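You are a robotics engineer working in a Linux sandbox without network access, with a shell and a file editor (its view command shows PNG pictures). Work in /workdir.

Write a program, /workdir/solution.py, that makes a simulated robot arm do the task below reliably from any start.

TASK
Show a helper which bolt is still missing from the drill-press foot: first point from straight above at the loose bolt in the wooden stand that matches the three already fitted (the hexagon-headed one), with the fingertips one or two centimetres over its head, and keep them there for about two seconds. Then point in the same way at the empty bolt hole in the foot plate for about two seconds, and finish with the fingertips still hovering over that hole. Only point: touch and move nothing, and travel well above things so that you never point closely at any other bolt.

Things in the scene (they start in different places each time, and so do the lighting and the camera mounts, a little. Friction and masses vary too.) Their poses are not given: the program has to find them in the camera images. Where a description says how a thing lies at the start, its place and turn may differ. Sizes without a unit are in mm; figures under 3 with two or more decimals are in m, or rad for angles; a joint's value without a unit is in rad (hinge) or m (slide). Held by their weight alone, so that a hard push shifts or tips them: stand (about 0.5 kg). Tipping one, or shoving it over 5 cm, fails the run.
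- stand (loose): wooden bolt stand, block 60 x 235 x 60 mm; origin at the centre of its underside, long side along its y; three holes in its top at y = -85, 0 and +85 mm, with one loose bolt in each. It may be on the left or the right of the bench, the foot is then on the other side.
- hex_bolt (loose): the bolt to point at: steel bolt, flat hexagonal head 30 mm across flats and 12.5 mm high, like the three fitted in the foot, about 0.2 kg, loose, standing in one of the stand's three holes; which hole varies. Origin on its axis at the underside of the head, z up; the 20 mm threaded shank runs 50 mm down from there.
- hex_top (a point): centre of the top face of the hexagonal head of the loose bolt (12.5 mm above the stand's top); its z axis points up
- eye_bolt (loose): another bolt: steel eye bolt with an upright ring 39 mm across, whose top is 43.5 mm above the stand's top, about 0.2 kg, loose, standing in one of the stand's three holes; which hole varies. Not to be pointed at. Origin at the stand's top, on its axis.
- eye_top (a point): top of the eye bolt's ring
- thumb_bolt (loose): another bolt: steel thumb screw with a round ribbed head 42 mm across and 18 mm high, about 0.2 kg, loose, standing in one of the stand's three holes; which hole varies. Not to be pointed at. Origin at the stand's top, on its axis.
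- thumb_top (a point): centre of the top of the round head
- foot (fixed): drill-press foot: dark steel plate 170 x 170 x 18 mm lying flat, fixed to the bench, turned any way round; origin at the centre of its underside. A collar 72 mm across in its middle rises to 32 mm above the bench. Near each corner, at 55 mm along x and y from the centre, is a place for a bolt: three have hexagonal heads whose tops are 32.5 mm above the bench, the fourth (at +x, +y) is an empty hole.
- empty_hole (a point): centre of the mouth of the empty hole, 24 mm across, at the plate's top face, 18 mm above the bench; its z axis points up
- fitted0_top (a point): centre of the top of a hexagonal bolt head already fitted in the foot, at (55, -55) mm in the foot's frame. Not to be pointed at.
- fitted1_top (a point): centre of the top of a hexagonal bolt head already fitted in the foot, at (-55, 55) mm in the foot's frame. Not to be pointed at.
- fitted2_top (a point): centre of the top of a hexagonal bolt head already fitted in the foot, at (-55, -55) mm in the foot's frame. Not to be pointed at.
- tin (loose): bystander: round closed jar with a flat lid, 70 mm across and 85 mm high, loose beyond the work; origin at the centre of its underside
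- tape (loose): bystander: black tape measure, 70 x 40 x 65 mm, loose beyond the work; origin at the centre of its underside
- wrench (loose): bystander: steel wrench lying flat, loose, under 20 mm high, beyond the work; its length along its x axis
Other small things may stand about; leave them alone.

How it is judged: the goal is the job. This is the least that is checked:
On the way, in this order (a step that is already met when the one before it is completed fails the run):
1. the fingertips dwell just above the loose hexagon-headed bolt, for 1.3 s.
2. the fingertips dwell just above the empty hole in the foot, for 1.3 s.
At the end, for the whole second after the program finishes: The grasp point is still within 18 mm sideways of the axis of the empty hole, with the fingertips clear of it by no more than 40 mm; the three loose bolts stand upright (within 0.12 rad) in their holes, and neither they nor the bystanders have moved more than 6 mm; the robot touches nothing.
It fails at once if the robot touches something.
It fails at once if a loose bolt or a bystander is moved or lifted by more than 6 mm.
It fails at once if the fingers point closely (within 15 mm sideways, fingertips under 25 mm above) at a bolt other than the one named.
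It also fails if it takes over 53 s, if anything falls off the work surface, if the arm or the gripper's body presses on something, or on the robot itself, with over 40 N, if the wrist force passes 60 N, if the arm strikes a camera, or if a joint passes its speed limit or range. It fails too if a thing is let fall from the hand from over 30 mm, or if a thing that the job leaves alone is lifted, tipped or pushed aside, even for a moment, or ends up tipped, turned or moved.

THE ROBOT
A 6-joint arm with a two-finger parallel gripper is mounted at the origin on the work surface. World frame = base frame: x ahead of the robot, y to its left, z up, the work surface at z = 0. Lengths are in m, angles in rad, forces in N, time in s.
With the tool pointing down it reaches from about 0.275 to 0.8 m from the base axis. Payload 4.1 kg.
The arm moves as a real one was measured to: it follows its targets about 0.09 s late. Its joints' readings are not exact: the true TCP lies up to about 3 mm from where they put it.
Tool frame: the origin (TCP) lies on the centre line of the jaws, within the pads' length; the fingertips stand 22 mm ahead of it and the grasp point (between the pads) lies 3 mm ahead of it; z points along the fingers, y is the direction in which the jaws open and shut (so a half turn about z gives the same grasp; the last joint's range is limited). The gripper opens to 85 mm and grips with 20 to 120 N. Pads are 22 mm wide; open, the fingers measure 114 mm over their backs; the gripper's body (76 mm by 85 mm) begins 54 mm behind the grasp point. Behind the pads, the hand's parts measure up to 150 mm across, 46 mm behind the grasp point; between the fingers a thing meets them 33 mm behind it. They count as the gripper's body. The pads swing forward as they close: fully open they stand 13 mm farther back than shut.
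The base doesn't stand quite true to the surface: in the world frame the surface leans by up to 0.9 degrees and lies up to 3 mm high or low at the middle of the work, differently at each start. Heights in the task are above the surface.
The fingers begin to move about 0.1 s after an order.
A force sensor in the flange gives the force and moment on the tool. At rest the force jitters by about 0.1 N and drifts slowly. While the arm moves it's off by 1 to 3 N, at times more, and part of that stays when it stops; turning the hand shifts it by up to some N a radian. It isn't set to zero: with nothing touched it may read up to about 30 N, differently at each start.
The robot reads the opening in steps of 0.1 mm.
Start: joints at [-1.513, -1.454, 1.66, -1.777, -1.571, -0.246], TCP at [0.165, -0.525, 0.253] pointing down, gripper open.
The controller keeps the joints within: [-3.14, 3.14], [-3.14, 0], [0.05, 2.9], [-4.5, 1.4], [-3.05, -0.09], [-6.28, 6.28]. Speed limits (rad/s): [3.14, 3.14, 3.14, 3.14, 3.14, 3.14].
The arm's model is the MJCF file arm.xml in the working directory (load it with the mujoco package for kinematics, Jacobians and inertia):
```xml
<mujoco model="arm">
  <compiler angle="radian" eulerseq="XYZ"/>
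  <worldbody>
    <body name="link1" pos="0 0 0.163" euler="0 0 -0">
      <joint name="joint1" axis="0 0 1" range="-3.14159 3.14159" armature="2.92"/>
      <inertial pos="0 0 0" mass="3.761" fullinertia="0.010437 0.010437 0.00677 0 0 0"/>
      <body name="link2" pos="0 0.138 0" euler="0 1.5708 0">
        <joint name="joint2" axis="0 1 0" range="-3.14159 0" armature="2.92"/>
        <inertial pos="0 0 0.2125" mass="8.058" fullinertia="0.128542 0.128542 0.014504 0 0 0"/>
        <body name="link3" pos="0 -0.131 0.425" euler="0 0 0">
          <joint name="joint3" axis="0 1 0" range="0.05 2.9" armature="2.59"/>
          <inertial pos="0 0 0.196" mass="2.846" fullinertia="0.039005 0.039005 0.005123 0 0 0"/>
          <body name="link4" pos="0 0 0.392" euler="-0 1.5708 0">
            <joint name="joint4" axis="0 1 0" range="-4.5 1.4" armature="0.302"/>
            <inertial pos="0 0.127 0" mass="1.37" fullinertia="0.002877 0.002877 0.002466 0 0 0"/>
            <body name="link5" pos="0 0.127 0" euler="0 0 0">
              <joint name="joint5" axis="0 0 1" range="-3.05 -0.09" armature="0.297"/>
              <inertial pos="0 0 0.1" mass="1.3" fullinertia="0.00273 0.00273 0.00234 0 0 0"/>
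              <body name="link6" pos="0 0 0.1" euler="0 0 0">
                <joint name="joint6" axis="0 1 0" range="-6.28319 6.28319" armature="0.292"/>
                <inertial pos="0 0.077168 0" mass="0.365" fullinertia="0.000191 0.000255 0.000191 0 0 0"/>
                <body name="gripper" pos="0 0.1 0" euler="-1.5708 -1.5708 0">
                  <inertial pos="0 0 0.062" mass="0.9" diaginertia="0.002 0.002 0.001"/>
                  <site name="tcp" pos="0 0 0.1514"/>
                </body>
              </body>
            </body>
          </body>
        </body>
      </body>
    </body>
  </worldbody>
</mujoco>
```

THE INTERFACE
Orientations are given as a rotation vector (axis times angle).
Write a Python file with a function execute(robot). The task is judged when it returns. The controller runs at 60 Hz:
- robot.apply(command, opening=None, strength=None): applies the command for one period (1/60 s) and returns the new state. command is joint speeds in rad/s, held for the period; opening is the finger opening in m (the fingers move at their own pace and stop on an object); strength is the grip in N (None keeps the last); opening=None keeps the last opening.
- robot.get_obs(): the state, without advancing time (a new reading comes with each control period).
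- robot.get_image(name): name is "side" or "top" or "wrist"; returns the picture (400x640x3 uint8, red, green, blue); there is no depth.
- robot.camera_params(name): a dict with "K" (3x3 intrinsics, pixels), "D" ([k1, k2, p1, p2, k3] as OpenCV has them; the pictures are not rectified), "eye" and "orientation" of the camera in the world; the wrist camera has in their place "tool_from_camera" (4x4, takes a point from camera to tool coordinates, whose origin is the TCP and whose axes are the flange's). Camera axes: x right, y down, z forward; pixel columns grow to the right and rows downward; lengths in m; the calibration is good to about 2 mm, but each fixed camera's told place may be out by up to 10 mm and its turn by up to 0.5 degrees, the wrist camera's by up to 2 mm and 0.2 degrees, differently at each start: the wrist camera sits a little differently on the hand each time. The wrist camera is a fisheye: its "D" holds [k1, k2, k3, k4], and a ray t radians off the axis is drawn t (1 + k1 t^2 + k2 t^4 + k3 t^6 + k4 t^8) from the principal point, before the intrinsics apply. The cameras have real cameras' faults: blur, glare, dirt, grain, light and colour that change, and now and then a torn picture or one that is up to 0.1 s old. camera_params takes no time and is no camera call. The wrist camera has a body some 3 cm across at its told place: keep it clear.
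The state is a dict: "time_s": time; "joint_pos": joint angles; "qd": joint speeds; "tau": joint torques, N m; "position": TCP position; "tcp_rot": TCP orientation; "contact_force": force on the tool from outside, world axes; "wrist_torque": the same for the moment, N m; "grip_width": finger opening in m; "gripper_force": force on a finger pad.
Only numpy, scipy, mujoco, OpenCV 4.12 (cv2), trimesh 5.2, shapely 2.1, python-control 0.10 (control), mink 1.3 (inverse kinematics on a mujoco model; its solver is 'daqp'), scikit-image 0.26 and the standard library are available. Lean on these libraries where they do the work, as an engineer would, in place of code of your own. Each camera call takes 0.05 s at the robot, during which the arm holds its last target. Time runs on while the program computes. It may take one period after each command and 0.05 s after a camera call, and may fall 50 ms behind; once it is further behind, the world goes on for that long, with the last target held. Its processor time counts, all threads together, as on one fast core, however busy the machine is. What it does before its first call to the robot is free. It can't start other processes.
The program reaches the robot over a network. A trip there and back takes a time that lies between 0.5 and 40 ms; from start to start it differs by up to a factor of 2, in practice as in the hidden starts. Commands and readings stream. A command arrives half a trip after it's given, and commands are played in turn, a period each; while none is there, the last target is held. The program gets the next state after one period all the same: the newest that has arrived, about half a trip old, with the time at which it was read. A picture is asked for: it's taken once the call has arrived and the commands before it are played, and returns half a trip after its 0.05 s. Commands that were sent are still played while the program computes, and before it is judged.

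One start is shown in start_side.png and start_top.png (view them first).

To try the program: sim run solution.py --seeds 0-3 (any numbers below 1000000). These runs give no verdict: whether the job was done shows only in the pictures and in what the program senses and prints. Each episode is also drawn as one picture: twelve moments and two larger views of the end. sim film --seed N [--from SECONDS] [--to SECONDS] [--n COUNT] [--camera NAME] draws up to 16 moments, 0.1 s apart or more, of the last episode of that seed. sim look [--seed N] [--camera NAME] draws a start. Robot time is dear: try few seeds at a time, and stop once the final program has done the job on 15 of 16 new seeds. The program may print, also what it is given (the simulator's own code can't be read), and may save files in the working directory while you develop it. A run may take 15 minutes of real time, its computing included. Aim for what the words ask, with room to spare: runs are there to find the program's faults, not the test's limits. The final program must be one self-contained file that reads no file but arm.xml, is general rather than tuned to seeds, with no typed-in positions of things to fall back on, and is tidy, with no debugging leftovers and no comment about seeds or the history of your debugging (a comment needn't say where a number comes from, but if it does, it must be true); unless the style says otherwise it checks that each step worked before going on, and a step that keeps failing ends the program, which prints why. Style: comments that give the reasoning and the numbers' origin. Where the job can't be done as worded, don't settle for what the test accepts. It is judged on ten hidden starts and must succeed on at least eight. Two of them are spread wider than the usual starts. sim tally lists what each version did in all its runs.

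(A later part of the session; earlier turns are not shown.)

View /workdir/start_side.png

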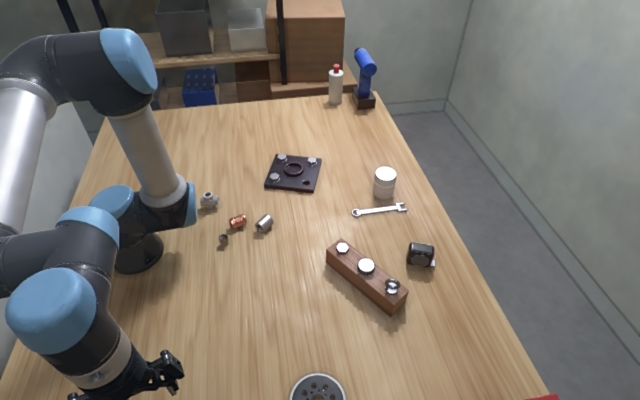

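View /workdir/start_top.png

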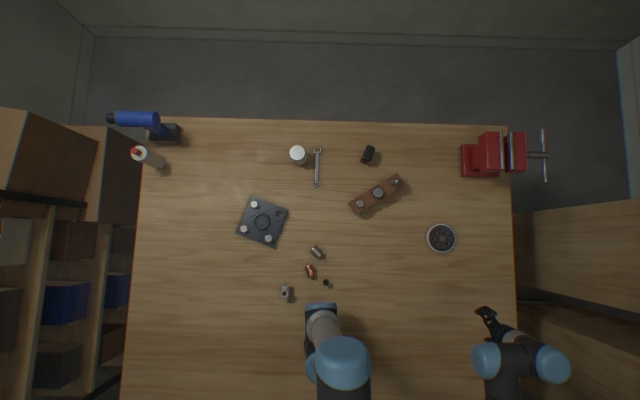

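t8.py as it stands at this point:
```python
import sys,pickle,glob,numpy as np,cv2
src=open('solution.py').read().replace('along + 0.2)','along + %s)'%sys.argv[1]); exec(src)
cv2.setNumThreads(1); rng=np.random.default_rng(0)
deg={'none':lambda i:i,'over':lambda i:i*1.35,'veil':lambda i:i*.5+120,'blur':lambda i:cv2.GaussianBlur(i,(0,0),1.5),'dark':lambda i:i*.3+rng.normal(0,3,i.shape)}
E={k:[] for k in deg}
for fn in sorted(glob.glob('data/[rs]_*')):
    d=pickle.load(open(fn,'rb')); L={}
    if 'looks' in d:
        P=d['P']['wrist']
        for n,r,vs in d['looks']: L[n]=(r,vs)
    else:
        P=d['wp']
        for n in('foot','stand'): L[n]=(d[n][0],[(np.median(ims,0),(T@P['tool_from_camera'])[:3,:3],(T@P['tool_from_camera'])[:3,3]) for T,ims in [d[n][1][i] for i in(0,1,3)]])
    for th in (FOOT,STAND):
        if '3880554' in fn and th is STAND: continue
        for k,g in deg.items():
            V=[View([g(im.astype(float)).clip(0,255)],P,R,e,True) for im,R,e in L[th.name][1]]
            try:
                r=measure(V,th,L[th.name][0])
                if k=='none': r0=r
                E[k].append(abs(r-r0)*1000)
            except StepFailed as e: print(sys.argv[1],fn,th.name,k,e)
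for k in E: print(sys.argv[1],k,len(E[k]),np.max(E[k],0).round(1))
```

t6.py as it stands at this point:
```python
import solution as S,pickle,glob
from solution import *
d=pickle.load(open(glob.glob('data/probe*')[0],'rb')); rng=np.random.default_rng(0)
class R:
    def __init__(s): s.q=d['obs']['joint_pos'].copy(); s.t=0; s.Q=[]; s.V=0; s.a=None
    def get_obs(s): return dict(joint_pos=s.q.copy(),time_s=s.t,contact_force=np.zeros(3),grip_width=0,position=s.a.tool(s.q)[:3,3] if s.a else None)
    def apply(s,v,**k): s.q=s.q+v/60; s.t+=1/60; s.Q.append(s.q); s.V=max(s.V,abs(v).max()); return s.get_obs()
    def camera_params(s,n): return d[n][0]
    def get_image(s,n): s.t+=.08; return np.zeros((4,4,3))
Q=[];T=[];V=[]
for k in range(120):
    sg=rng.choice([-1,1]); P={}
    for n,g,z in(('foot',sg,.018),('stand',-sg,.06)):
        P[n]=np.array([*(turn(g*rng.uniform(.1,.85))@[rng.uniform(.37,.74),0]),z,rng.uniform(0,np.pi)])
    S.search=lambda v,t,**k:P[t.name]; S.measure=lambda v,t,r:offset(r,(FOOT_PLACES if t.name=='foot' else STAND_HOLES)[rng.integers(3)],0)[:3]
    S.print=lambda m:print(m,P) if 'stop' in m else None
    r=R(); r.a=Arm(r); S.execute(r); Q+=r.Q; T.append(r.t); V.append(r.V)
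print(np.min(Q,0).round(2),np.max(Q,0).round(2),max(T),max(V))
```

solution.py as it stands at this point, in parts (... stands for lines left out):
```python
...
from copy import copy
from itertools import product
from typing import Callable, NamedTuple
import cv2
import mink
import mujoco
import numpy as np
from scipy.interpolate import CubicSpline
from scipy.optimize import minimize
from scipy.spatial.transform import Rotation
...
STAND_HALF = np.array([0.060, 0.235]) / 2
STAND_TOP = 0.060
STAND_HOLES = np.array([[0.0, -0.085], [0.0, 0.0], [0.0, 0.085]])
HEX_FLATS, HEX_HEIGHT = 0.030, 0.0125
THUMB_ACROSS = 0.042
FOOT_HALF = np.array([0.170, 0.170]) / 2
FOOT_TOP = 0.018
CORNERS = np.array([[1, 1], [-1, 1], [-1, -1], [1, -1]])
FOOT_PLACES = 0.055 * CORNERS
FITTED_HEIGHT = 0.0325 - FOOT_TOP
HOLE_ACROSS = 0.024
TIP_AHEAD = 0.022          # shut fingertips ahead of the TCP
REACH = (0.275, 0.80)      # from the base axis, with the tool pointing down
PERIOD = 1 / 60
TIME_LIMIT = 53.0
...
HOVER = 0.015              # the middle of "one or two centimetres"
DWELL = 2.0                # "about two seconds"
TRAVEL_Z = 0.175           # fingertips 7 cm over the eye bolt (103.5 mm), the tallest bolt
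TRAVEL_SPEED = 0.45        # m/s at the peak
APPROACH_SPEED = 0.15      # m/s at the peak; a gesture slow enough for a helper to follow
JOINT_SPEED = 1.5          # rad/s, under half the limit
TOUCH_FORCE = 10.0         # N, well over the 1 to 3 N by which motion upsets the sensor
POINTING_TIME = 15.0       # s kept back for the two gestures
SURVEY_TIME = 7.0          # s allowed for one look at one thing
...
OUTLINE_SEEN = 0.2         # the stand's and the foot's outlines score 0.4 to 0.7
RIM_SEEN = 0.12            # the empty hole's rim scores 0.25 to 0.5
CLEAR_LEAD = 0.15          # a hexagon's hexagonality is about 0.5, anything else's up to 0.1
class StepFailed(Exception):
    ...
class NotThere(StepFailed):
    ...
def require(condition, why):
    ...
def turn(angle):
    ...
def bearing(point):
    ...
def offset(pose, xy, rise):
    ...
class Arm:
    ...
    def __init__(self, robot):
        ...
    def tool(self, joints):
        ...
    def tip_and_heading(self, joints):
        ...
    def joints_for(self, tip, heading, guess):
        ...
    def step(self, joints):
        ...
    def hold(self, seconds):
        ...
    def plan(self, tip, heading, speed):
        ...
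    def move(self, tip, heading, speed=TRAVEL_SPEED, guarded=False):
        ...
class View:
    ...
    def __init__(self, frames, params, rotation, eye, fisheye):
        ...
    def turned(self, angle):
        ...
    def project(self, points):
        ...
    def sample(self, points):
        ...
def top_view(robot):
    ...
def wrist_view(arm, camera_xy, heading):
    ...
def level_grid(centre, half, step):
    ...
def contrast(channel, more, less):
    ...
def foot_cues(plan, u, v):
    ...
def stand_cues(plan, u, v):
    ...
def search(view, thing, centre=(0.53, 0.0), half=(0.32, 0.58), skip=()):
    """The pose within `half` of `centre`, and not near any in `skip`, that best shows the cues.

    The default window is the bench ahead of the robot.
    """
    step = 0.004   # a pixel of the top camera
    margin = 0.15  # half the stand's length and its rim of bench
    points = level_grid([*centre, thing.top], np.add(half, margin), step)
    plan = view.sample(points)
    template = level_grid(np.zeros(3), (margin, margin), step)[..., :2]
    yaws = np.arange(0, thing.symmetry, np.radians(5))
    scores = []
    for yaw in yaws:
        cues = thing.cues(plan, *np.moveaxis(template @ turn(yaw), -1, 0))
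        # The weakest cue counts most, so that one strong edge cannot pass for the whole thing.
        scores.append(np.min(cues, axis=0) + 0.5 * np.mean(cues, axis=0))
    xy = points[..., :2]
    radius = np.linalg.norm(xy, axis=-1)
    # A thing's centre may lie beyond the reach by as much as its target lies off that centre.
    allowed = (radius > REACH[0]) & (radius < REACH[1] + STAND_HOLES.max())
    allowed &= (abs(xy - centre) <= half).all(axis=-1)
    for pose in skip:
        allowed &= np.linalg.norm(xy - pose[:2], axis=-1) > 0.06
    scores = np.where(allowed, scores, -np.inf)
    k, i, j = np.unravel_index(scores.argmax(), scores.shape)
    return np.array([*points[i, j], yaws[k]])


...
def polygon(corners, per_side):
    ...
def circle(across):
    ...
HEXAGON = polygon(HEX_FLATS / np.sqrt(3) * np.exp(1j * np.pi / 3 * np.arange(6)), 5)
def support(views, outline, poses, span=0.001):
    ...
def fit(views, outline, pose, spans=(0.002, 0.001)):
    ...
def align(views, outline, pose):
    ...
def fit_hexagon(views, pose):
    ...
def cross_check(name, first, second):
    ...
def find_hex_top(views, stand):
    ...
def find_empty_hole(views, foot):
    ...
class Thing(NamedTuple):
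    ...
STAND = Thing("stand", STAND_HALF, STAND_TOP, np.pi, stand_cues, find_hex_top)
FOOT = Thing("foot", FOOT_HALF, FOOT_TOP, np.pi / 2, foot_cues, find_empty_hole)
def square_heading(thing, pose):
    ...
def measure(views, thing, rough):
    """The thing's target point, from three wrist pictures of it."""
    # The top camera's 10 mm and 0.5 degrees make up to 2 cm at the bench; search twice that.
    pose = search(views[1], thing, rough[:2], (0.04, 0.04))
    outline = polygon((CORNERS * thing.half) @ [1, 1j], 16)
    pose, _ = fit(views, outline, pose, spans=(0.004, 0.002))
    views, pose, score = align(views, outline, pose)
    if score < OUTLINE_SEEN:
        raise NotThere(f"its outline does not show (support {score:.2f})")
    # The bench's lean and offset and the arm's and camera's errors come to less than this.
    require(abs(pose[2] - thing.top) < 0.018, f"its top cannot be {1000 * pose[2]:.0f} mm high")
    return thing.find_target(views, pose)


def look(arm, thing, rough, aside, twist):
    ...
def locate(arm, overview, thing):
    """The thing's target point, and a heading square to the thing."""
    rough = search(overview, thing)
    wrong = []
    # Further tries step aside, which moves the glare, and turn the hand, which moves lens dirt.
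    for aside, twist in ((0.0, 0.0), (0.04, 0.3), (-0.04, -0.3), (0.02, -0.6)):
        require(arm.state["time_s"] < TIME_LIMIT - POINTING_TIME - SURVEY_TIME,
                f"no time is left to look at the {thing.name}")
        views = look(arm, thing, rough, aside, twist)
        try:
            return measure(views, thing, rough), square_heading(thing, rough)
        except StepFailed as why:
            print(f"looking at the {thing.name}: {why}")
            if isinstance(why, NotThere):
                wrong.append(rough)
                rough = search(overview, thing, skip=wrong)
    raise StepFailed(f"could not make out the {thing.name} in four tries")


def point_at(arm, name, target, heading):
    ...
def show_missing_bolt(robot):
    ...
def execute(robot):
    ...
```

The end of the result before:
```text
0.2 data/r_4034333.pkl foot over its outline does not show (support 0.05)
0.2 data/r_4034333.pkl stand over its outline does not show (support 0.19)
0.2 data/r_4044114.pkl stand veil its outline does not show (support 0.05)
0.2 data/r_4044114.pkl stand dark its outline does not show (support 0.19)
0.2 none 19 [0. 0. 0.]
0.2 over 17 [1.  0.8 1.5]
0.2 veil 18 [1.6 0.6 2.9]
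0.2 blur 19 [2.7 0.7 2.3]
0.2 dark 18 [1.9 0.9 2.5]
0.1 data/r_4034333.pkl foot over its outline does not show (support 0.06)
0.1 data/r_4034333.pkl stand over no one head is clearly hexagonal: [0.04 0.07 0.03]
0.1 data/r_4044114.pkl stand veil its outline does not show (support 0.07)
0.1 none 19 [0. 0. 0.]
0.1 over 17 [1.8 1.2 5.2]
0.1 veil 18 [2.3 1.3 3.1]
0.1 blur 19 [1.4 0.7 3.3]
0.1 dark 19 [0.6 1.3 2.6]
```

```bash
cd /workdir; python - <<'E'
s=open('solution.py').read()
def rep(a,b):
    global s
    assert s.count(a)==1,a
    s=s.replace(a,b)
rep('''    # The top camera's 10 mm and 0.5 degrees make up to 2 cm at the bench; search twice that.
    pose = search(views[1], thing, rough[:2], (0.04, 0.04))
    outline = polygon((CORNERS * thing.half) @ [1, 1j], 16)
    pose, _ = fit(views, outline, pose, spans=(0.004, 0.002))
''','''    outline = polygon((CORNERS * thing.half) @ [1, 1j], 16)
    # The top camera's 10 mm and 0.5 degrees make up to 2 cm at the bench; search twice that.
    # Each picture offers a guess, since glare may wash the colours out of any one.
    guesses = [search(view, thing, rough[:2], (0.04, 0.04)) for view in views]
    pose, _ = max((fit(views, outline, guess, spans=(0.004, 0.002)) for guess in guesses),
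                  key=lambda trial: trial[1])
''')
rep('''    wrong = []
''','')
rep('''                wrong.append(rough)
                rough = search(overview, thing, skip=wrong)
''','''                # This goes to the runner-up and, if that is no better, back to the favourite.
                rough = search(overview, thing, skip=rough)
''')
rep('skip=()):','skip=None):')
rep('and not near any in `skip`','and not near `skip`')
rep('''    for pose in skip:
        allowed &= np.linalg.norm(xy - pose[:2]''','''    if skip is not None:
        allowed &= np.linalg.norm(xy - skip[:2]''')
open('solution.py','w').write(s)
E
python t8.py 0.2; cat solution.py
```

```text
0.2 data/r_4034333.pkl stand over its outline does not show (support 0.19)
0.2 data/r_4044114.pkl stand dark its outline does not show (support 0.19)
0.2 none 19 [0. 0. 0.]
0.2 over 18 [0.8 1.5 2.1]
0.2 veil 19 [1.4 1.5 2.9]
0.2 blur 19 [2.7 1.6 2.3]
0.2 dark 18 [1.6 1.6 3. ]
"""Point at the loose hexagon-headed bolt, then at the empty hole in the drill-press foot.

1. The top camera (about 4 mm a pixel) finds the stand and the foot roughly.
2. The wrist camera (about 1 mm a pixel) looks at each from three places. Fitting the known
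   outlines to all three pictures tells the bolts apart and measures height as well as place.
   Height has to be measured: the bench's lean and offset and the arm's own error can add up
   to about 1 cm, the whole width of the band in which the fingertips are to hover.
3. The shut fingers come straight down over each target, dwell, and travel high in between.

Lengths are in m, angles in rad. A pose is (x, y, z, yaw) of the centre of a level face.
"""
from copy import copy
from itertools import product
from typing import Callable, NamedTuple

import cv2
import mink
import mujoco
import numpy as np
from scipy.interpolate import CubicSpline
from scipy.optimize import minimize
from scipy.spatial.transform import Rotation

# Sizes, from the task's description.
STAND_HALF = np.array([0.060, 0.235]) / 2
STAND_TOP = 0.060
STAND_HOLES = np.array([[0.0, -0.085], [0.0, 0.0], [0.0, 0.085]])
HEX_FLATS, HEX_HEIGHT = 0.030, 0.0125
THUMB_ACROSS = 0.042
FOOT_HALF = np.array([0.170, 0.170]) / 2
FOOT_TOP = 0.018
CORNERS = np.array([[1, 1], [-1, 1], [-1, -1], [1, -1]])
FOOT_PLACES = 0.055 * CORNERS
FITTED_HEIGHT = 0.0325 - FOOT_TOP
HOLE_ACROSS = 0.024
TIP_AHEAD = 0.022          # shut fingertips ahead of the TCP
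REACH = (0.275, 0.80)      # from the base axis, with the tool pointing down
PERIOD = 1 / 60
TIME_LIMIT = 53.0

# Choices.
HOVER = 0.015              # the middle of "one or two centimetres"
DWELL = 2.0                # "about two seconds"
TRAVEL_Z = 0.175           # fingertips 7 cm over the eye bolt (103.5 mm), the tallest bolt
TRAVEL_SPEED = 0.45        # m/s at the peak
APPROACH_SPEED = 0.15      # m/s at the peak; a gesture slow enough for a helper to follow
JOINT_SPEED = 1.5          # rad/s, under half the limit
TOUCH_FORCE = 10.0         # N, well over the 1 to 3 N by which motion upsets the sensor
POINTING_TIME = 15.0       # s kept back for the two gestures
SURVEY_TIME = 7.0          # s allowed for one look at one thing

# Thresholds on the score of support(), well under what true fits reached in wrist pictures.
OUTLINE_SEEN = 0.2         # the stand's and the foot's outlines score 0.4 to 0.7
RIM_SEEN = 0.12            # the empty hole's rim scores 0.25 to 0.5
CLEAR_LEAD = 0.15          # a hexagon's hexagonality is about 0.5, anything else's up to 0.1


class StepFailed(Exception):
    """A step's check did not pass; the message says why."""


class NotThere(StepFailed):
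    """The wrist camera does not find the thing where the top camera suggested."""


def require(condition, why):
    if not condition:
        raise StepFailed(why)


def turn(angle):
    c, s = np.cos(angle), np.sin(angle)
    return np.array([[c, -s], [s, c]])


def bearing(point):
    return np.arctan2(point[1], point[0])


def offset(pose, xy, rise):
    """The pose that lies at xy in the frame of `pose` and `rise` above it."""
    return pose + [*(turn(pose[3]) @ xy), rise, 0.0]


# ---------------------------------------------------------------------------------- motion

class Arm:
    """Moves the shut fingertips about, always pointing straight down.

    A heading is the direction of the tool's x axis, the side that the wrist camera is on.
    """

    def __init__(self, robot):
        self.kinematics = mink.Configuration(mujoco.MjModel.from_xml_path("arm.xml"))
        self.task = mink.FrameTask("tcp", "site", position_cost=1.0, orientation_cost=0.3)
        self.robot = robot
        self.state = robot.get_obs()
        # The controller sums the commanded speeds into a target; this is a copy of that sum.
        self.target = np.array(self.state["joint_pos"], float)

    def tool(self, joints):
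        self.kinematics.update(joints)
        return self.kinematics.get_transform_frame_to_world("tcp", "site").as_matrix()

    def tip_and_heading(self, joints):
        tool = self.tool(joints)
        return tool[:3, 3] + TIP_AHEAD * tool[:3, 2], bearing(tool[:3, 0])

    def joints_for(self, tip, heading, guess):
        down = mink.SO3.from_rpy_radians(np.pi, 0.0, heading)
        self.task.set_target(mink.SE3.from_rotation_and_translation(down, tip + [0, 0, TIP_AHEAD]))
        self.kinematics.update(guess)
        for _ in range(30):
            if np.abs(self.task.compute_error(self.kinematics)).max() < 5e-5:
                return self.kinematics.q
            change = mink.solve_ik(self.kinematics, [self.task], 1.0, "daqp", damping=1e-6)
            self.kinematics.integrate_inplace(change, 1.0)
        raise StepFailed(f"{tip.round(3)} is out of reach")

    def step(self, joints):
        self.state = self.robot.apply((joints - self.target) / PERIOD, opening=0.0, strength=20.0)
        self.target = joints

    def hold(self, seconds):
        for _ in range(round(seconds / PERIOD)):
            self.step(self.target)

    def plan(self, tip, heading, speed):
        """Joint targets, one a period, for a minimum-jerk move.

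        Radius, bearing and height change evenly: a move across the bench swings round the base
        instead of cutting in close to it, while a move up or down is straight.
        """
        tip0, heading0 = self.tip_and_heading(self.target)
        ends = [[np.hypot(*p[:2]), bearing(p), p[2], h]
                for p, h in ((tip0, heading0), (tip, heading))]
        knots = np.linspace(0, 1, 9)
        joints = [self.target]
        for radius, angle, z, h in np.linspace(*ends, len(knots))[1:]:
            joints.append(self.joints_for(np.append(turn(angle) @ [radius, 0], z), h, joints[-1]))
        path = CubicSpline(knots, joints)
        # A minimum-jerk move peaks at 15/8 of its mean speed; the floor keeps short ones gentle.
        duration = max(0.6, 15 / 8 * max(np.linalg.norm(tip - tip0) / speed,
                                         np.abs(path(knots, 1)).max() / JOINT_SPEED))
        t = np.linspace(0, 1, int(duration / PERIOD) + 2)[1:]
        return path(10 * t**3 - 15 * t**4 + 6 * t**5)

    def move(self, tip, heading, speed=TRAVEL_SPEED, guarded=False):
        """Go there and check the arrival. A guarded move backs out if it feels a touch."""
        tip = np.asarray(tip, float)
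        targets = self.plan(tip, heading, speed)
        unloaded = np.array(self.state["contact_force"])  # the sensor has no zero of its own
        for i, joints in enumerate(targets):
            self.step(joints)
            if guarded and np.linalg.norm(self.state["contact_force"] - unloaded) > TOUCH_FORCE:
                for back in targets[i::-1]:
                    self.step(back)
                raise StepFailed("felt a touch on the way down, and backed out")
        for _ in range(5):
            self.hold(0.2)  # the arm follows 0.09 s late, and the network adds up to 0.04 s
            if np.linalg.norm(self.tip_and_heading(self.state["joint_pos"])[0] - tip) < 0.001:
                return
        raise StepFailed(f"the fingertips did not settle at {tip.round(3)}")


# --------------------------------------------------------------------------------- cameras

class View:
    """A picture, and where it was taken from."""

    def __init__(self, frames, params, rotation, eye, fisheye):
        # The median drops a torn frame and calms the grain. With logarithms a difference is a
        # ratio, the same in bright and dim light; the 10 keeps grain in the blacks small.
        self.image = np.log(np.median(frames, axis=0).astype(np.float32) + 10.0)
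        self.K, self.D = np.asarray(params["K"], float), np.asarray(params["D"], float)
        self.rotation, self.eye = rotation, eye
        self.lens = cv2.fisheye if fisheye else cv2

    def turned(self, angle):
        """The same picture, supposing that the camera was turned about the vertical."""
        view = copy(self)
        view.rotation = Rotation.from_rotvec([0, 0, angle]).as_matrix() @ self.rotation
        return view

    def project(self, points):
        local = ((points - self.eye) @ self.rotation).reshape(-1, 1, 3)
        pixels = self.lens.projectPoints(local, np.zeros(3), np.zeros(3), self.K, self.D)[0]
        return pixels.reshape(points.shape[:-1] + (2,)).astype(np.float32)

    def sample(self, points):
        """Log colours seen at world points of shape (rows, columns, 3)."""
        return cv2.remap(self.image, self.project(points), None, cv2.INTER_LINEAR,
                         borderMode=cv2.BORDER_REPLICATE)


def top_view(robot):
    params = robot.camera_params("top")
    frames = [robot.get_image("top") for _ in range(5)]
    rotation = Rotation.from_rotvec(params["orientation"]).as_matrix()
    return View(frames, params, rotation, np.asarray(params["eye"]), fisheye=False)


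def wrist_view(arm, camera_xy, heading):
    """Put the wrist camera over a place, at travel height, and take a picture at rest."""
    params = arm.robot.camera_params("wrist")
    mount = np.asarray(params["tool_from_camera"])
    # Pointing down, the tool's y axis is to the right of its heading.
    xy = camera_xy - turn(heading) @ (mount[:2, 3] * [1, -1])
    # Any nearby viewpoint serves as well, so stay 2 cm inside the reach.
    xy *= np.clip(np.hypot(*xy), REACH[0] + 0.02, REACH[1] - 0.02) / np.hypot(*xy)
    arm.move([*xy, TRAVEL_Z], heading)
    arm.hold(0.1)  # a picture may be this old
    camera = arm.tool(arm.state["joint_pos"]) @ mount
    frames = [arm.robot.get_image("wrist") for _ in range(3)]
    return View(frames, params, camera[:3, :3], camera[:3, 3], fisheye=True)


# ------------------------------------------------------------------- rough search, by colour

def level_grid(centre, half, step):
    """World points on a level grid about `centre`, reaching `half` = (x, y) each way."""
    nx, ny = np.round(np.asarray(half) / step).astype(int)
    x, y = np.mgrid[-nx:nx + 1, -ny:ny + 1] * step
    return np.dstack([x, y, np.zeros_like(x)]) + centre


def contrast(channel, more, less):
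    """For every placement of two masks, the mean under one minus the mean under the other."""
    kernel = (more / more.sum() - less / less.sum()).astype(np.float32)
    return cv2.filter2D(channel, -1, kernel, borderType=cv2.BORDER_REPLICATE)


def foot_cues(plan, u, v):
    """Along all four sides the bench is lighter and warmer than the steel.

    Warmth (red over blue) counts double, since glare can make the steel as light as the wood.
    """
    woodiness = plan[..., 0] + 2 * (plan[..., 0] - plan[..., 2])
    half = FOOT_HALF[0]
    return [contrast(woodiness, (abs(out - half - 0.008) < 0.006) & (abs(along) < half),
                     (abs(out - half + 0.008) < 0.006) & (abs(along) < half))
            for out, along in ((u, v), (-u, v), (v, u), (-v, u))]


def stand_cues(plan, u, v):
    """The stand's wood is redder than the bench on all four sides and than its three bolts."""
    redness = plan[..., 0] - plan[..., 1]
    outside = np.maximum(abs(u) - STAND_HALF[0], abs(v) - STAND_HALF[1])
    from_holes = [np.hypot(u - x, v - y) for x, y in STAND_HOLES]
    wood = (outside < -0.002) & (np.min(from_holes, axis=0) > THUMB_ACROSS / 2)
    bench = (outside > 0.004) & (outside < 0.030)
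    sides = (u > 0, u < 0, v > STAND_HOLES[2, 1], v < STAND_HOLES[0, 1])
    return ([contrast(redness, wood, bench & side) for side in sides]
            + [contrast(redness, wood & (d < 0.045), d < 0.013) for d in from_holes])


def search(view, thing, centre=(0.53, 0.0), half=(0.32, 0.58), skip=None):
    """The pose within `half` of `centre`, and not near `skip`, that best shows the cues.

    The default window is the bench ahead of the robot.
    """
    step = 0.004   # a pixel of the top camera
    margin = 0.15  # half the stand's length and its rim of bench
    points = level_grid([*centre, thing.top], np.add(half, margin), step)
    plan = view.sample(points)
    template = level_grid(np.zeros(3), (margin, margin), step)[..., :2]
    yaws = np.arange(0, thing.symmetry, np.radians(5))
    scores = []
    for yaw in yaws:
        cues = thing.cues(plan, *np.moveaxis(template @ turn(yaw), -1, 0))
        # The weakest cue counts most, so that one strong edge cannot pass for the whole thing.
        scores.append(np.min(cues, axis=0) + 0.5 * np.mean(cues, axis=0))
    xy = points[..., :2]
    radius = np.linalg.norm(xy, axis=-1)
    # A thing's centre may lie beyond the reach by as much as its target lies off that centre.
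    allowed = (radius > REACH[0]) & (radius < REACH[1] + STAND_HOLES.max())
    allowed &= (abs(xy - centre) <= half).all(axis=-1)
    if skip is not None:
        allowed &= np.linalg.norm(xy - skip[:2], axis=-1) > 0.06
    scores = np.where(allowed, scores, -np.inf)
    k, i, j = np.unravel_index(scores.argmax(), scores.shape)
    return np.array([*points[i, j], yaws[k]])


# --------------------------------------------------------------------- fine fit, by outline
# An outline is (points, unit normals) in a level plane, as complex numbers x + iy.

def polygon(corners, per_side):
    sides = np.roll(corners, -1) - corners
    along = np.linspace(0.1, 0.9, per_side)  # blur rounds the corners off
    points = corners[:, None] + sides[:, None] * along
    return points.ravel(), np.repeat(-1j * sides / abs(sides), per_side)


def circle(across):
    normals = np.exp(2j * np.pi * np.arange(30) / 30)
    return across / 2 * normals, normals


HEXAGON = polygon(HEX_FLATS / np.sqrt(3) * np.exp(1j * np.pi / 3 * np.arange(6)), 5)


def support(views, outline, poses, span=0.001):
    """For each pose, how well the pictures show an edge all along the outline: 1 at best.

    Colours are compared `span` to either side of each point. Change across the outline counts
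    for it and change along it against, so mere texture scores about 0. Each point's score
    saturates, reaching a half at a step of 0.2 in log colour, so that no glint can dominate.
    """
    poses = np.atleast_2d(poses)
    points, normals = outline
    probes = (points + span * normals * np.array([[1], [-1], [1j], [-1j]])).ravel()
    xy = probes * np.exp(1j * poses[:, 3:])
    world = np.dstack([xy.real, xy.imag, np.zeros(xy.shape)]) + poses[:, None, :3]
    colours = np.array([view.sample(world) for view in views])
    colours = colours.reshape(len(views), len(poses), 4, -1, 3)
    across = np.linalg.norm(colours[:, :, 0] - colours[:, :, 1], axis=-1)
    along = np.linalg.norm(colours[:, :, 2] - colours[:, :, 3], axis=-1)
    return ((across - along) / (across + along + 0.2)).mean(axis=(0, 2))


def fit(views, outline, pose, spans=(0.002, 0.001)):
    """The best supported pose near `pose`, and its support. Wide spans catch, narrow ones fix."""
    size = abs(outline[0]).max()
    for span in spans:
        # Steps that each shift the outline in the pictures by roughly one span.
        unit = span * np.array([1, 1, 2, 1 / size])
        result = minimize(lambda x: -support(views, outline, pose + x * unit, span)[0],
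                          np.zeros(4), method="Nelder-Mead",
                          options={"initial_simplex": np.eye(5, 4, -1), "xatol": 0.05,
                                   "fatol": 1e-3, "maxfev": 200})
        pose = pose + result.x * unit
    return pose, -result.fun


def align(views, outline, pose):
    """Correct the views for the hand's true heading; return them, the pose and its support.

    In wrist pictures the camera proved to be turned about 1 degree round the tool's axis from
    what the readings say. That sets the outer views over 2 mm apart and smears every fit, so
    the turn is measured: it is the one at which all views agree best on the outline.
    """
    trials = []
    for angle in np.radians(np.linspace(-2, 2, 11)):
        turned = [view.turned(angle) for view in views]
        trials.append((turned, *fit(turned, outline, pose + [0, 0, 0, angle])))
    return max(trials, key=lambda trial: trial[2])


def fit_hexagon(views, pose):
    """The best hexagon near `pose`, and the hexagonality of what is there.

    That is the support lost by turning the hexagon through 30 degrees: about none for anything
    round, such as the eye bolt's collar, which is nearly as wide as the hexagon.
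    """
    # `pose` comes from a large outline, which a shadow's edge can pull a few mm aside.
    shifts = np.linspace(-0.006, 0.006, 5)
    starts = pose + list(product(shifts, shifts, [0.0], np.radians(np.arange(0, 60, 10))))
    pose, score = fit(views, HEXAGON, starts[support(views, HEXAGON, starts, 0.002).argmax()])
    return pose, score - support(views, HEXAGON, pose + [0, 0, 0, np.pi / 6])[0]


def cross_check(name, first, second):
    """Two estimates of a point must agree to about half of HOVER."""
    gap = np.linalg.norm(first[:3] - second[:3])
    require(gap < 0.008, f"two estimates of {name} are {1000 * gap:.0f} mm apart")


def find_hex_top(views, stand):
    """The top of the one clearly hexagonal head in the stand."""
    places = [offset(stand, xy, HEX_HEIGHT) for xy in STAND_HOLES]
    heads, hexagonality = zip(*(fit_hexagon(views, place) for place in places))
    _, second, best = np.argsort(hexagonality)
    require(hexagonality[best] - hexagonality[second] > CLEAR_LEAD,
            f"no one head is clearly hexagonal: {np.round(hexagonality, 2)}")
    cross_check("the hexagonal head", heads[best], places[best])
    return heads[best][:3]


def find_empty_hole(views, foot):
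    """The mouth of the hole: the one place that shows a rim and no hexagon.

    Both signs count, because glare can wipe out a fitted head but cannot make a rim.
    """
    places = [offset(foot, xy, 0.0) for xy in FOOT_PLACES]
    rise = np.array([0, 0, FITTED_HEIGHT, 0])
    heads, hexagonality = zip(*(fit_hexagon(views, place + rise) for place in places))
    rims, rim_support = zip(*(fit(views, circle(HOLE_ACROSS), place) for place in places))
    emptiness = np.subtract(rim_support, hexagonality)
    second, empty = np.argsort(emptiness)[-2:]
    require(emptiness[empty] - emptiness[second] > CLEAR_LEAD and rim_support[empty] > RIM_SEEN,
            f"no one place is clearly empty: {np.round(emptiness, 2)}")
    # Three estimates: from the plate's outline, from the rim, and by completing the square of
    # the fitted heads. Their median survives a shadow or glare that spoils any one of them.
    left, opposite, right = (heads[(empty + k) % 4] for k in (1, 2, 3))
    mouth = np.median([places[empty], rims[empty], left + right - opposite - rise], axis=0)
    cross_check("the empty hole", mouth, rims[empty])
    return mouth[:3]


# --------------------------------------------------------------------------------- the job

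class Thing(NamedTuple):
    name: str
    half: np.ndarray       # half the sides of its top face
    top: float             # that face's height above the bench
    symmetry: float        # the turn after which its outline looks the same
    cues: Callable
    find_target: Callable


STAND = Thing("stand", STAND_HALF, STAND_TOP, np.pi, stand_cues, find_hex_top)
FOOT = Thing("foot", FOOT_HALF, FOOT_TOP, np.pi / 2, foot_cues, find_empty_hole)


def square_heading(thing, pose):
    """The heading square to the thing's (long) side that is nearest to straight outward."""
    return pose[3] + thing.symmetry * np.round((bearing(pose) - pose[3]) / thing.symmetry)


def measure(views, thing, rough):
    """The thing's target point, from three wrist pictures of it."""
    outline = polygon((CORNERS * thing.half) @ [1, 1j], 16)
    # The top camera's 10 mm and 0.5 degrees make up to 2 cm at the bench; search twice that.
    # Each picture offers a guess, since glare may wash the colours out of any one.
    guesses = [search(view, thing, rough[:2], (0.04, 0.04)) for view in views]
    pose, _ = max((fit(views, outline, guess, spans=(0.004, 0.002)) for guess in guesses),
                  key=lambda trial: trial[1])
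    views, pose, score = align(views, outline, pose)
    if score < OUTLINE_SEEN:
        raise NotThere(f"its outline does not show (support {score:.2f})")
    # The bench's lean and offset and the arm's and camera's errors come to less than this.
    require(abs(pose[2] - thing.top) < 0.018, f"its top cannot be {1000 * pose[2]:.0f} mm high")
    return thing.find_target(views, pose)


def look(arm, thing, rough, aside, twist):
    """Three wrist pictures from a row of places along the thing, the nearest first."""
    square = square_heading(thing, rough)
    # 7 cm each way gives ample parallax, yet the camera stays over the top face, so that the
    # sides are hidden and their lower edges cannot be taken for the outline.
    shift = turn(square) @ [0.0, 0.07]
    if shift @ (arm.state["position"][:2] - rough[:2]) < 0:
        shift = -shift
    middle = rough[:2] + turn(square) @ [aside, 0.0]
    return [wrist_view(arm, middle + k * shift, square + twist) for k in (1, 0, -1)]


def locate(arm, overview, thing):
    """The thing's target point, and a heading square to the thing."""
    rough = search(overview, thing)
    # Further tries step aside, which moves the glare, and turn the hand, which moves lens dirt.
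    for aside, twist in ((0.0, 0.0), (0.04, 0.3), (-0.04, -0.3), (0.02, -0.6)):
        require(arm.state["time_s"] < TIME_LIMIT - POINTING_TIME - SURVEY_TIME,
                f"no time is left to look at the {thing.name}")
        views = look(arm, thing, rough, aside, twist)
        try:
            return measure(views, thing, rough), square_heading(thing, rough)
        except StepFailed as why:
            print(f"looking at the {thing.name}: {why}")
            if isinstance(why, NotThere):
                # This goes to the runner-up and, if that is no better, back to the favourite.
                rough = search(overview, thing, skip=rough)
    raise StepFailed(f"could not make out the {thing.name} in four tries")


def point_at(arm, name, target, heading):
    """Come straight down from travel height, and dwell with the fingertips over the target."""
    arm.move([*target[:2], TRAVEL_Z], heading)
    # Shut, the fingers make one pointer, and its length is the one that TIP_AHEAD assumes.
    require(arm.state["grip_width"] < 0.003, "the fingers did not shut")
    arm.move(target + [0, 0, HOVER], heading, APPROACH_SPEED, guarded=True)
    print(f"{arm.state['time_s']:.1f} s: pointing at {name} at {target.round(4)}")
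    arm.hold(DWELL)


def show_missing_bolt(robot):
    arm = Arm(robot)
    overview = top_view(robot)  # taken before moving, while the arm hides none of the work

    # Swing in over the clutter at the side without losing any of the start's height.
    start, _ = arm.tip_and_heading(arm.target)
    arm.move([np.hypot(*start[:2]), 0.0, start[2]], heading=0.0)

    # The foot first, so that the looking ends over the stand, where the pointing begins.
    hole, _ = locate(arm, overview, FOOT)
    bolt, heading = locate(arm, overview, STAND)

    point_at(arm, "the hexagon-headed bolt", bolt, heading)
    arm.move([*bolt[:2], TRAVEL_Z], heading)
    point_at(arm, "the empty hole", hole, bearing(hole))


def execute(robot):
    cv2.setNumThreads(1)  # the time of all threads is counted, so more of them gain nothing
    try:
        show_missing_bolt(robot)
    except StepFailed as why:
        print(f"stopped: {why}")
```

```bash
cd /workdir; python - <<'E'
s=open('solution.py').read()
def rep(a,b):
    global s
    assert s.count(a)==1,a
    s=s.replace(a,b)
rep("well under what true fits reached in wrist pictures.","well under the typical scores of true fits.")
rep("OUTLINE_SEEN = 0.2         # the stand's and the foot's outlines score 0.4 to 0.7","OUTLINE_SEEN = 0.15        # the stand's and the foot's outlines score 0.35 to 0.7")
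rep('''    In wrist pictures the camera proved to be turned about 1 degree round the tool's axis from
    what the readings say.''','''    Wrist pictures show the camera to be turned about 1 degree round the tool's axis from
    what the readings say.''')
open('solution.py','w').write(s)
E
sim run solution.py --seeds 1000-1007 | tee run1.txt; sim film --seed 1000 --from 17 --to 18 --n 1 --camera wrist
```

```text
seed 1000: ran (27.96 s, 3.53 s of it while the program computed)
  peaks (forces smoothed over 0.04 s; joint_speed as a share of its limit): {'wrist_N': 2.3, 'joint_speed': 0.28}
  printed:
    17.4 s: pointing at the hexagon-headed bolt at [ 0.6515 -0.1347  0.0719]
    24.7 s: pointing at the empty hole at [0.5048 0.3714 0.0131]
seed 1001: ran (26.8 s, 3.49 s of it while the program computed)
  peaks (forces smoothed over 0.04 s; joint_speed as a share of its limit): {'wrist_N': 2.24, 'joint_speed': 0.46}
  printed:
    16.5 s: pointing at the hexagon-headed bolt at [0.5715 0.1647 0.0713]
    23.5 s: pointing at the empty hole at [ 0.4767 -0.3018  0.0153]
seed 1002: ran (27.04 s, 3.46 s of it while the program computed)
  peaks (forces smoothed over 0.04 s; joint_speed as a share of its limit): {'wrist_N': 2.04, 'joint_speed': 0.34}
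  printed:
    16.5 s: pointing at the hexagon-headed bolt at [ 0.4981 -0.3244  0.0756]
    23.7 s: pointing at the empty hole at [0.5227 0.2049 0.0192]
seed 1003: ran (25.87 s, 3.4 s of it while the program computed)
  peaks (forces smoothed over 0.04 s; joint_speed as a share of its limit): {'wrist_N': 1.56, 'joint_speed': 0.46}
  printed:
    16.1 s: pointing at the hexagon-headed bolt at [0.4564 0.2301 0.0714]
    22.6 s: pointing at the empty hole at [ 0.623  -0.0803  0.0187]
seed 1004: ran (25.93 s, 3.48 s of it while the program computed)
  peaks (forces smoothed over 0.04 s; joint_speed as a share of its limit): {'wrist_N': 1.93, 'joint_speed': 0.45}
  printed:
    16.4 s: pointing at the hexagon-headed bolt at [0.5684 0.198  0.0736]
    22.6 s: pointing at the empty hole at [ 0.5867 -0.089   0.0182]
seed 1005: ran (27.17 s, 3.5 s of it while the program computed)
  peaks (forces smoothed over 0.04 s; joint_speed as a share of its limit): {'wrist_N': 2.15, 'joint_speed': 0.33}
  printed:
    17.3 s: pointing at the hexagon-headed bolt at [0.5573 0.2261 0.0717]
    23.9 s: pointing at the empty hole at [ 0.5317 -0.1473  0.0152]
seed 1006: ran (28.26 s, 3.52 s of it while the program computed)
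  peaks (forces smoothed over 0.04 s; joint_speed as a share of its limit): {'wrist_N': 1.71, 'joint_speed': 0.31}
  printed:
    17.2 s: pointing at the hexagon-headed bolt at [ 0.4551 -0.3831  0.0659]
    25.0 s: pointing at the empty hole at [0.4926 0.2681 0.0189]
seed 1007: ran (35.75 s, 9.33 s of it while the program computed)
  peaks (forces smoothed over 0.04 s; joint_speed as a share of its limit): {'wrist_N': 1.66, 'joint_speed': 0.46}
  printed:
    looking at the stand: its outline does not show (support 0.04)
    looking at the stand: its outline does not show (support 0.06)
    looking at the stand: its outline does not show (support 0.04)
    stopped: no time is left to look at the stand
seed 1000 drawn, picture: /workdir/pics/film_20_1000.png
seed 1001 drawn, picture: /workdir/pics/film_20_1001.png
seed 1002 drawn, picture: /workdir/pics/film_20_1002.png
seed 1003 drawn, picture: /workdir/pics/film_20_1003.png
seed 1004 drawn, picture: /workdir/pics/film_20_1004.png
seed 1005 drawn, picture: /workdir/pics/film_20_1005.png
seed 1006 drawn, picture: /workdir/pics/film_20_1006.png
seed 1007 drawn, picture: /workdir/pics/film_20_1007.png
8 run
picture: /workdir/pics/part_0_1000.png
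```

View /workdir/pics/film_20_1007.png

```bash
cd /workdir; mkdir -p sides; for s in 1007 $(seq 100 219); do cp $(sim look --seed $s --camera top | awk '{print $2}') tops/$s.png; done;  cp $(sim look --seed 1007 --camera side | awk '{print $2}') sides/1007.png; python -c "
import cv2,numpy as np
cv2.imwrite('m.png',np.hstack([cv2.resize(cv2.imread(f)[110:330,180:500],None,fx=3,fy=3,interpolation=cv2.INTER_CUBIC) for f in('tops/1007.png','sides/1007.png')]))"
```

View /workdir/m.png

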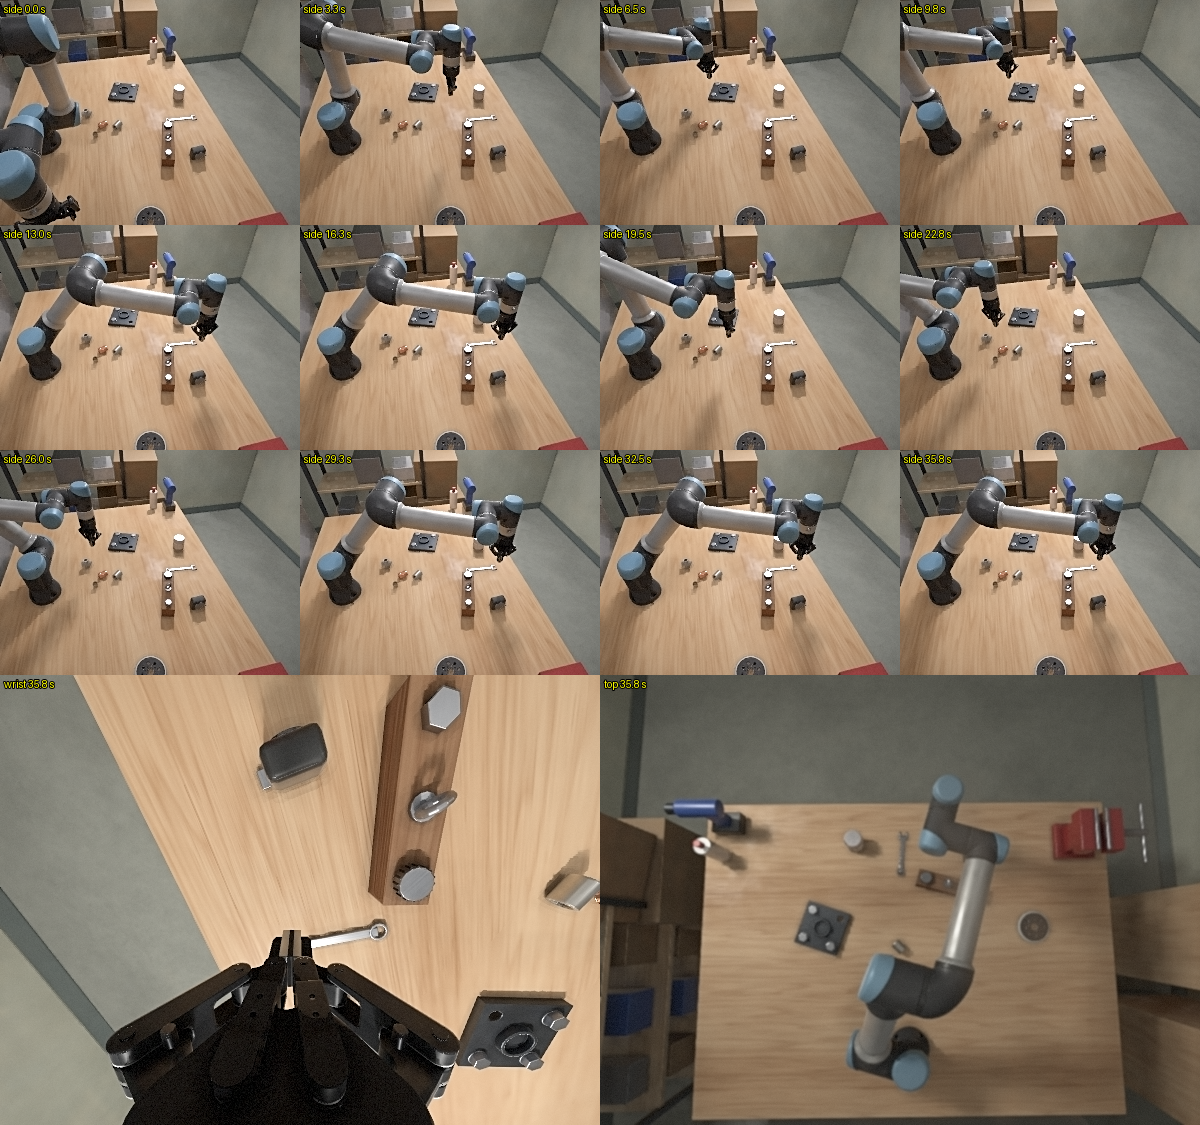

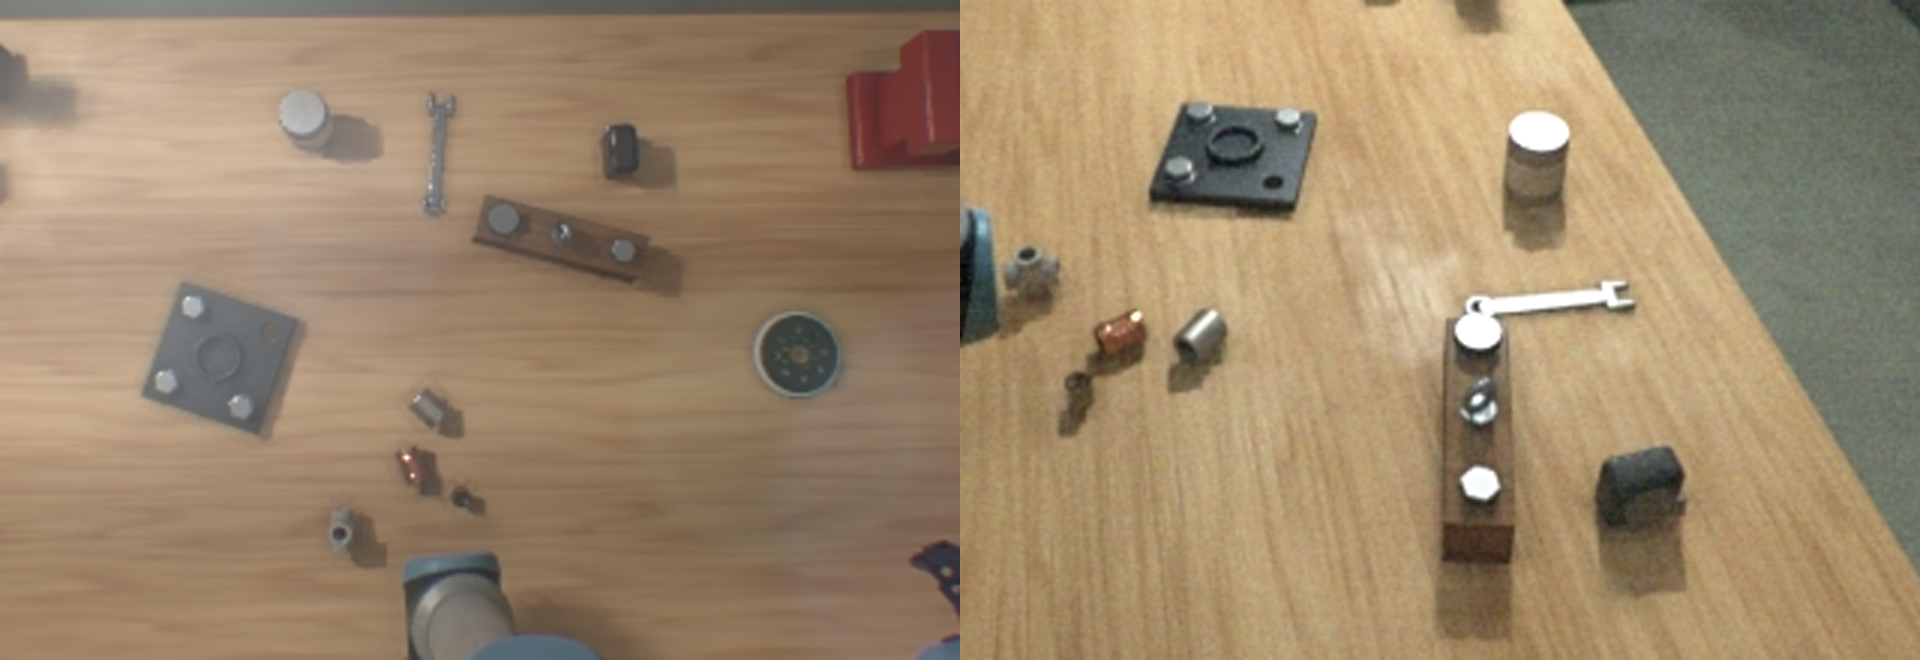

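```bash
cd /workdir; for s in $(seq 100 159); do cp $(sim look --seed $s --camera side | awk '{print $2}') sides/$s.png; done
cat > t9.py <<'E'
import sys,glob,pickle
src=open('solution.py').read().replace("    return np.array([*points[i, j], yaws[k]])","    b=scores.max(0); far=np.linalg.norm(xy-xy[i,j],axis=-1)>0.13\n    return np.array([*points[i, j], yaws[k], b[i,j], b[far].max()])")
exec(src); cv2.setNumThreads(1)
from multiprocessing import Pool
def mk(w):
  def cues(plan,u,v):
    red = plan[..., 0] - plan[..., 1]
    outside = np.maximum(abs(u) - STAND_HALF[0], abs(v) - STAND_HALF[1])
    from_holes = [np.hypot(u - x, v - y) for x, y in STAND_HOLES]
    wood = (outside < -0.002) & (np.min(from_holes, axis=0) > THUMB_ACROSS / 2)
    bench = (outside > 0.004) & (outside < 0.030)
    sides = (u > 0, u < 0, v > STAND_HOLES[2, 1], v < STAND_HOLES[0, 1])[:w[1]]
    return ([contrast(red-w[0]*plan[...,1], wood, bench & side) for side in sides]+ [contrast(red, wood & (d < 0.045), d < 0.013) for d in from_holes])
  return STAND._replace(cues=cues)
W=[(0,4),(.25,4),(.25,2),(.5,2)]
pr=[pickle.load(open(f,'rb')) for f in glob.glob('data/probe*')]
def job(f):
    n='top' if 'tops' in f else 'side'; P=pr[0][n][0]
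    v=View([cv2.imread(f)[...,::-1]],P,Rotation.from_rotvec(np.mean([p[n][0]['orientation'] for p in pr],0)).as_matrix(),np.mean([p[n][0]['eye'] for p in pr],0),False)
    return [search(v,mk(w)) for w in W]+[search(v,FOOT)]
F=sorted(glob.glob('tops/*'))+sorted(glob.glob('sides/*'))
R=dict(zip(F,np.array(Pool(4).map(job,F)))); pickle.dump(R,open('R.pkl','wb'))
for cam in('tops','sides'):
  for k,w in enumerate(W+['foot']):
    fs=[f for f in F if cam in f]; ratio=np.array([R[f][k,4]/R[f][k,5] for f in fs])
    ref=lambda f:(np.median(R[f.replace('sides','tops')][1:4,:2],0) if k<4 else R[f.replace('sides','tops')][4,:2])
    print(cam,len(fs),w,'off:',[(f,np.linalg.norm(R[f][k,:2]-ref(f)).round(2).item()) for f in fs if np.linalg.norm(R[f][k,:2]-ref(f))>(.03 if cam=='tops' else .1)],'lowest',[(fs[i][-8:-4],ratio[i].round(2).item()) for i in ratio.argsort()[:5]],np.median(ratio).round(2))
E
python t9.py
```

```text
tops 169 (0, 4) off: [('tops/1007.png', 0.39), ('tops/127.png', 0.71), ('tops/14.png', 0.43), ('tops/170.png', 0.42), ('tops/171.png', 0.39), ('tops/39.png', 0.4)] lowest [('/108', 1.04), ('/156', 1.08), ('s/14', 1.08), ('/170', 1.09), ('/127', 1.1)] 2.51
tops 169 (0.25, 4) off: [('tops/112.png', 0.32)] lowest [('/123', 1.01), ('/112', 1.02), ('s/49', 1.04), ('/163', 1.07), ('/166', 1.11)] 2.5
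tops 169 (0.25, 2) off: [] lowest [('/123', 1.02), ('/163', 1.04), ('s/39', 1.09), ('s/49', 1.15), ('/105', 1.17)] 2.66
tops 169 (0.5, 2) off: [('tops/49.png', 0.3)] lowest [('/105', 1.07), ('/163', 1.07), ('/112', 1.08), ('/123', 1.09), ('/117', 1.22)] 2.86
tops 169 foot off: [] lowest [('/177', 2.57), ('/174', 2.9), ('/192', 2.95), ('/167', 3.0), ('/151', 3.17)] 6.48
sides 61 (0, 4) off: [('sides/100.png', 0.14), ('sides/1007.png', 0.38), ('sides/102.png', 0.11), ('sides/103.png', 0.23), ('sides/105.png', 0.12), ('sides/107.png', 0.18), ('sides/108.png', 0.21), ('sides/111.png', 0.31), ('sides/112.png', 0.32), ('sides/114.png', 0.5), ('sides/116.png', 0.18), ('sides/119.png', 0.11), ('sides/120.png', 0.15), ('sides/122.png', 0.1), ('sides/127.png', 0.18), ('sides/130.png', 0.12), ('sides/131.png', 0.2), ('sides/132.png', 0.4), ('sides/135.png', 0.12), ('sides/138.png', 0.12), ('sides/141.png', 0.31), ('sides/142.png', 0.1), ('sides/146.png', 0.43), ('sides/148.png', 0.1), ('sides/149.png', 0.1), ('sides/150.png', 0.12), ('sides/151.png', 0.33), ('sides/153.png', 0.11), ('sides/154.png', 0.61), ('sides/155.png', 0.12), ('sides/157.png', 0.11)] lowest [('/127', 1.01), ('/103', 1.04), ('/139', 1.04), ('/137', 1.05), ('/105', 1.05)] 1.37
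sides 61 (0.25, 4) off: [('sides/100.png', 0.2), ('sides/103.png', 0.12), ('sides/105.png', 0.12), ('sides/107.png', 0.11), ('sides/109.png', 0.34), ('sides/112.png', 0.42), ('sides/119.png', 0.11), ('sides/120.png', 0.15), ('sides/122.png', 0.1), ('sides/127.png', 0.13), ('sides/130.png', 0.12), ('sides/132.png', 0.4), ('sides/135.png', 0.12), ('sides/137.png', 0.13), ('sides/138.png', 0.12), ('sides/140.png', 0.12), ('sides/141.png', 0.4), ('sides/142.png', 0.1), ('sides/146.png', 0.38), ('sides/148.png', 0.1), ('sides/149.png', 0.44), ('sides/150.png', 0.11), ('sides/153.png', 0.12), ('sides/157.png', 0.11)] lowest [('/105', 1.02), ('/137', 1.03), ('/133', 1.04), ('/111', 1.04), ('/146', 1.05)] 1.5
sides 61 (0.25, 2) off: [('sides/105.png', 0.12), ('sides/120.png', 0.15), ('sides/127.png', 0.13), ('sides/132.png', 0.4), ('sides/135.png', 0.12), ('sides/142.png', 0.1), ('sides/148.png', 0.1), ('sides/149.png', 0.44), ('sides/157.png', 0.11)] lowest [('/141', 1.03), ('/146', 1.03), ('/149', 1.04), ('/105', 1.05), ('/137', 1.1)] 1.66
sides 61 (0.5, 2) off: [('sides/105.png', 0.12), ('sides/120.png', 0.15), ('sides/127.png', 0.13), ('sides/132.png', 0.4), ('sides/146.png', 0.38), ('sides/148.png', 0.1), ('sides/149.png', 0.44), ('sides/157.png', 0.11)] lowest [('/105', 1.08), ('/137', 1.12), ('/141', 1.12), ('/127', 1.13), ('/146', 1.13)] 1.82
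sides 61 foot off: [] lowest [('/138', 1.53), ('/151', 1.81), ('/130', 2.23), ('/114', 2.6), ('/132', 2.64)] 4.99
```

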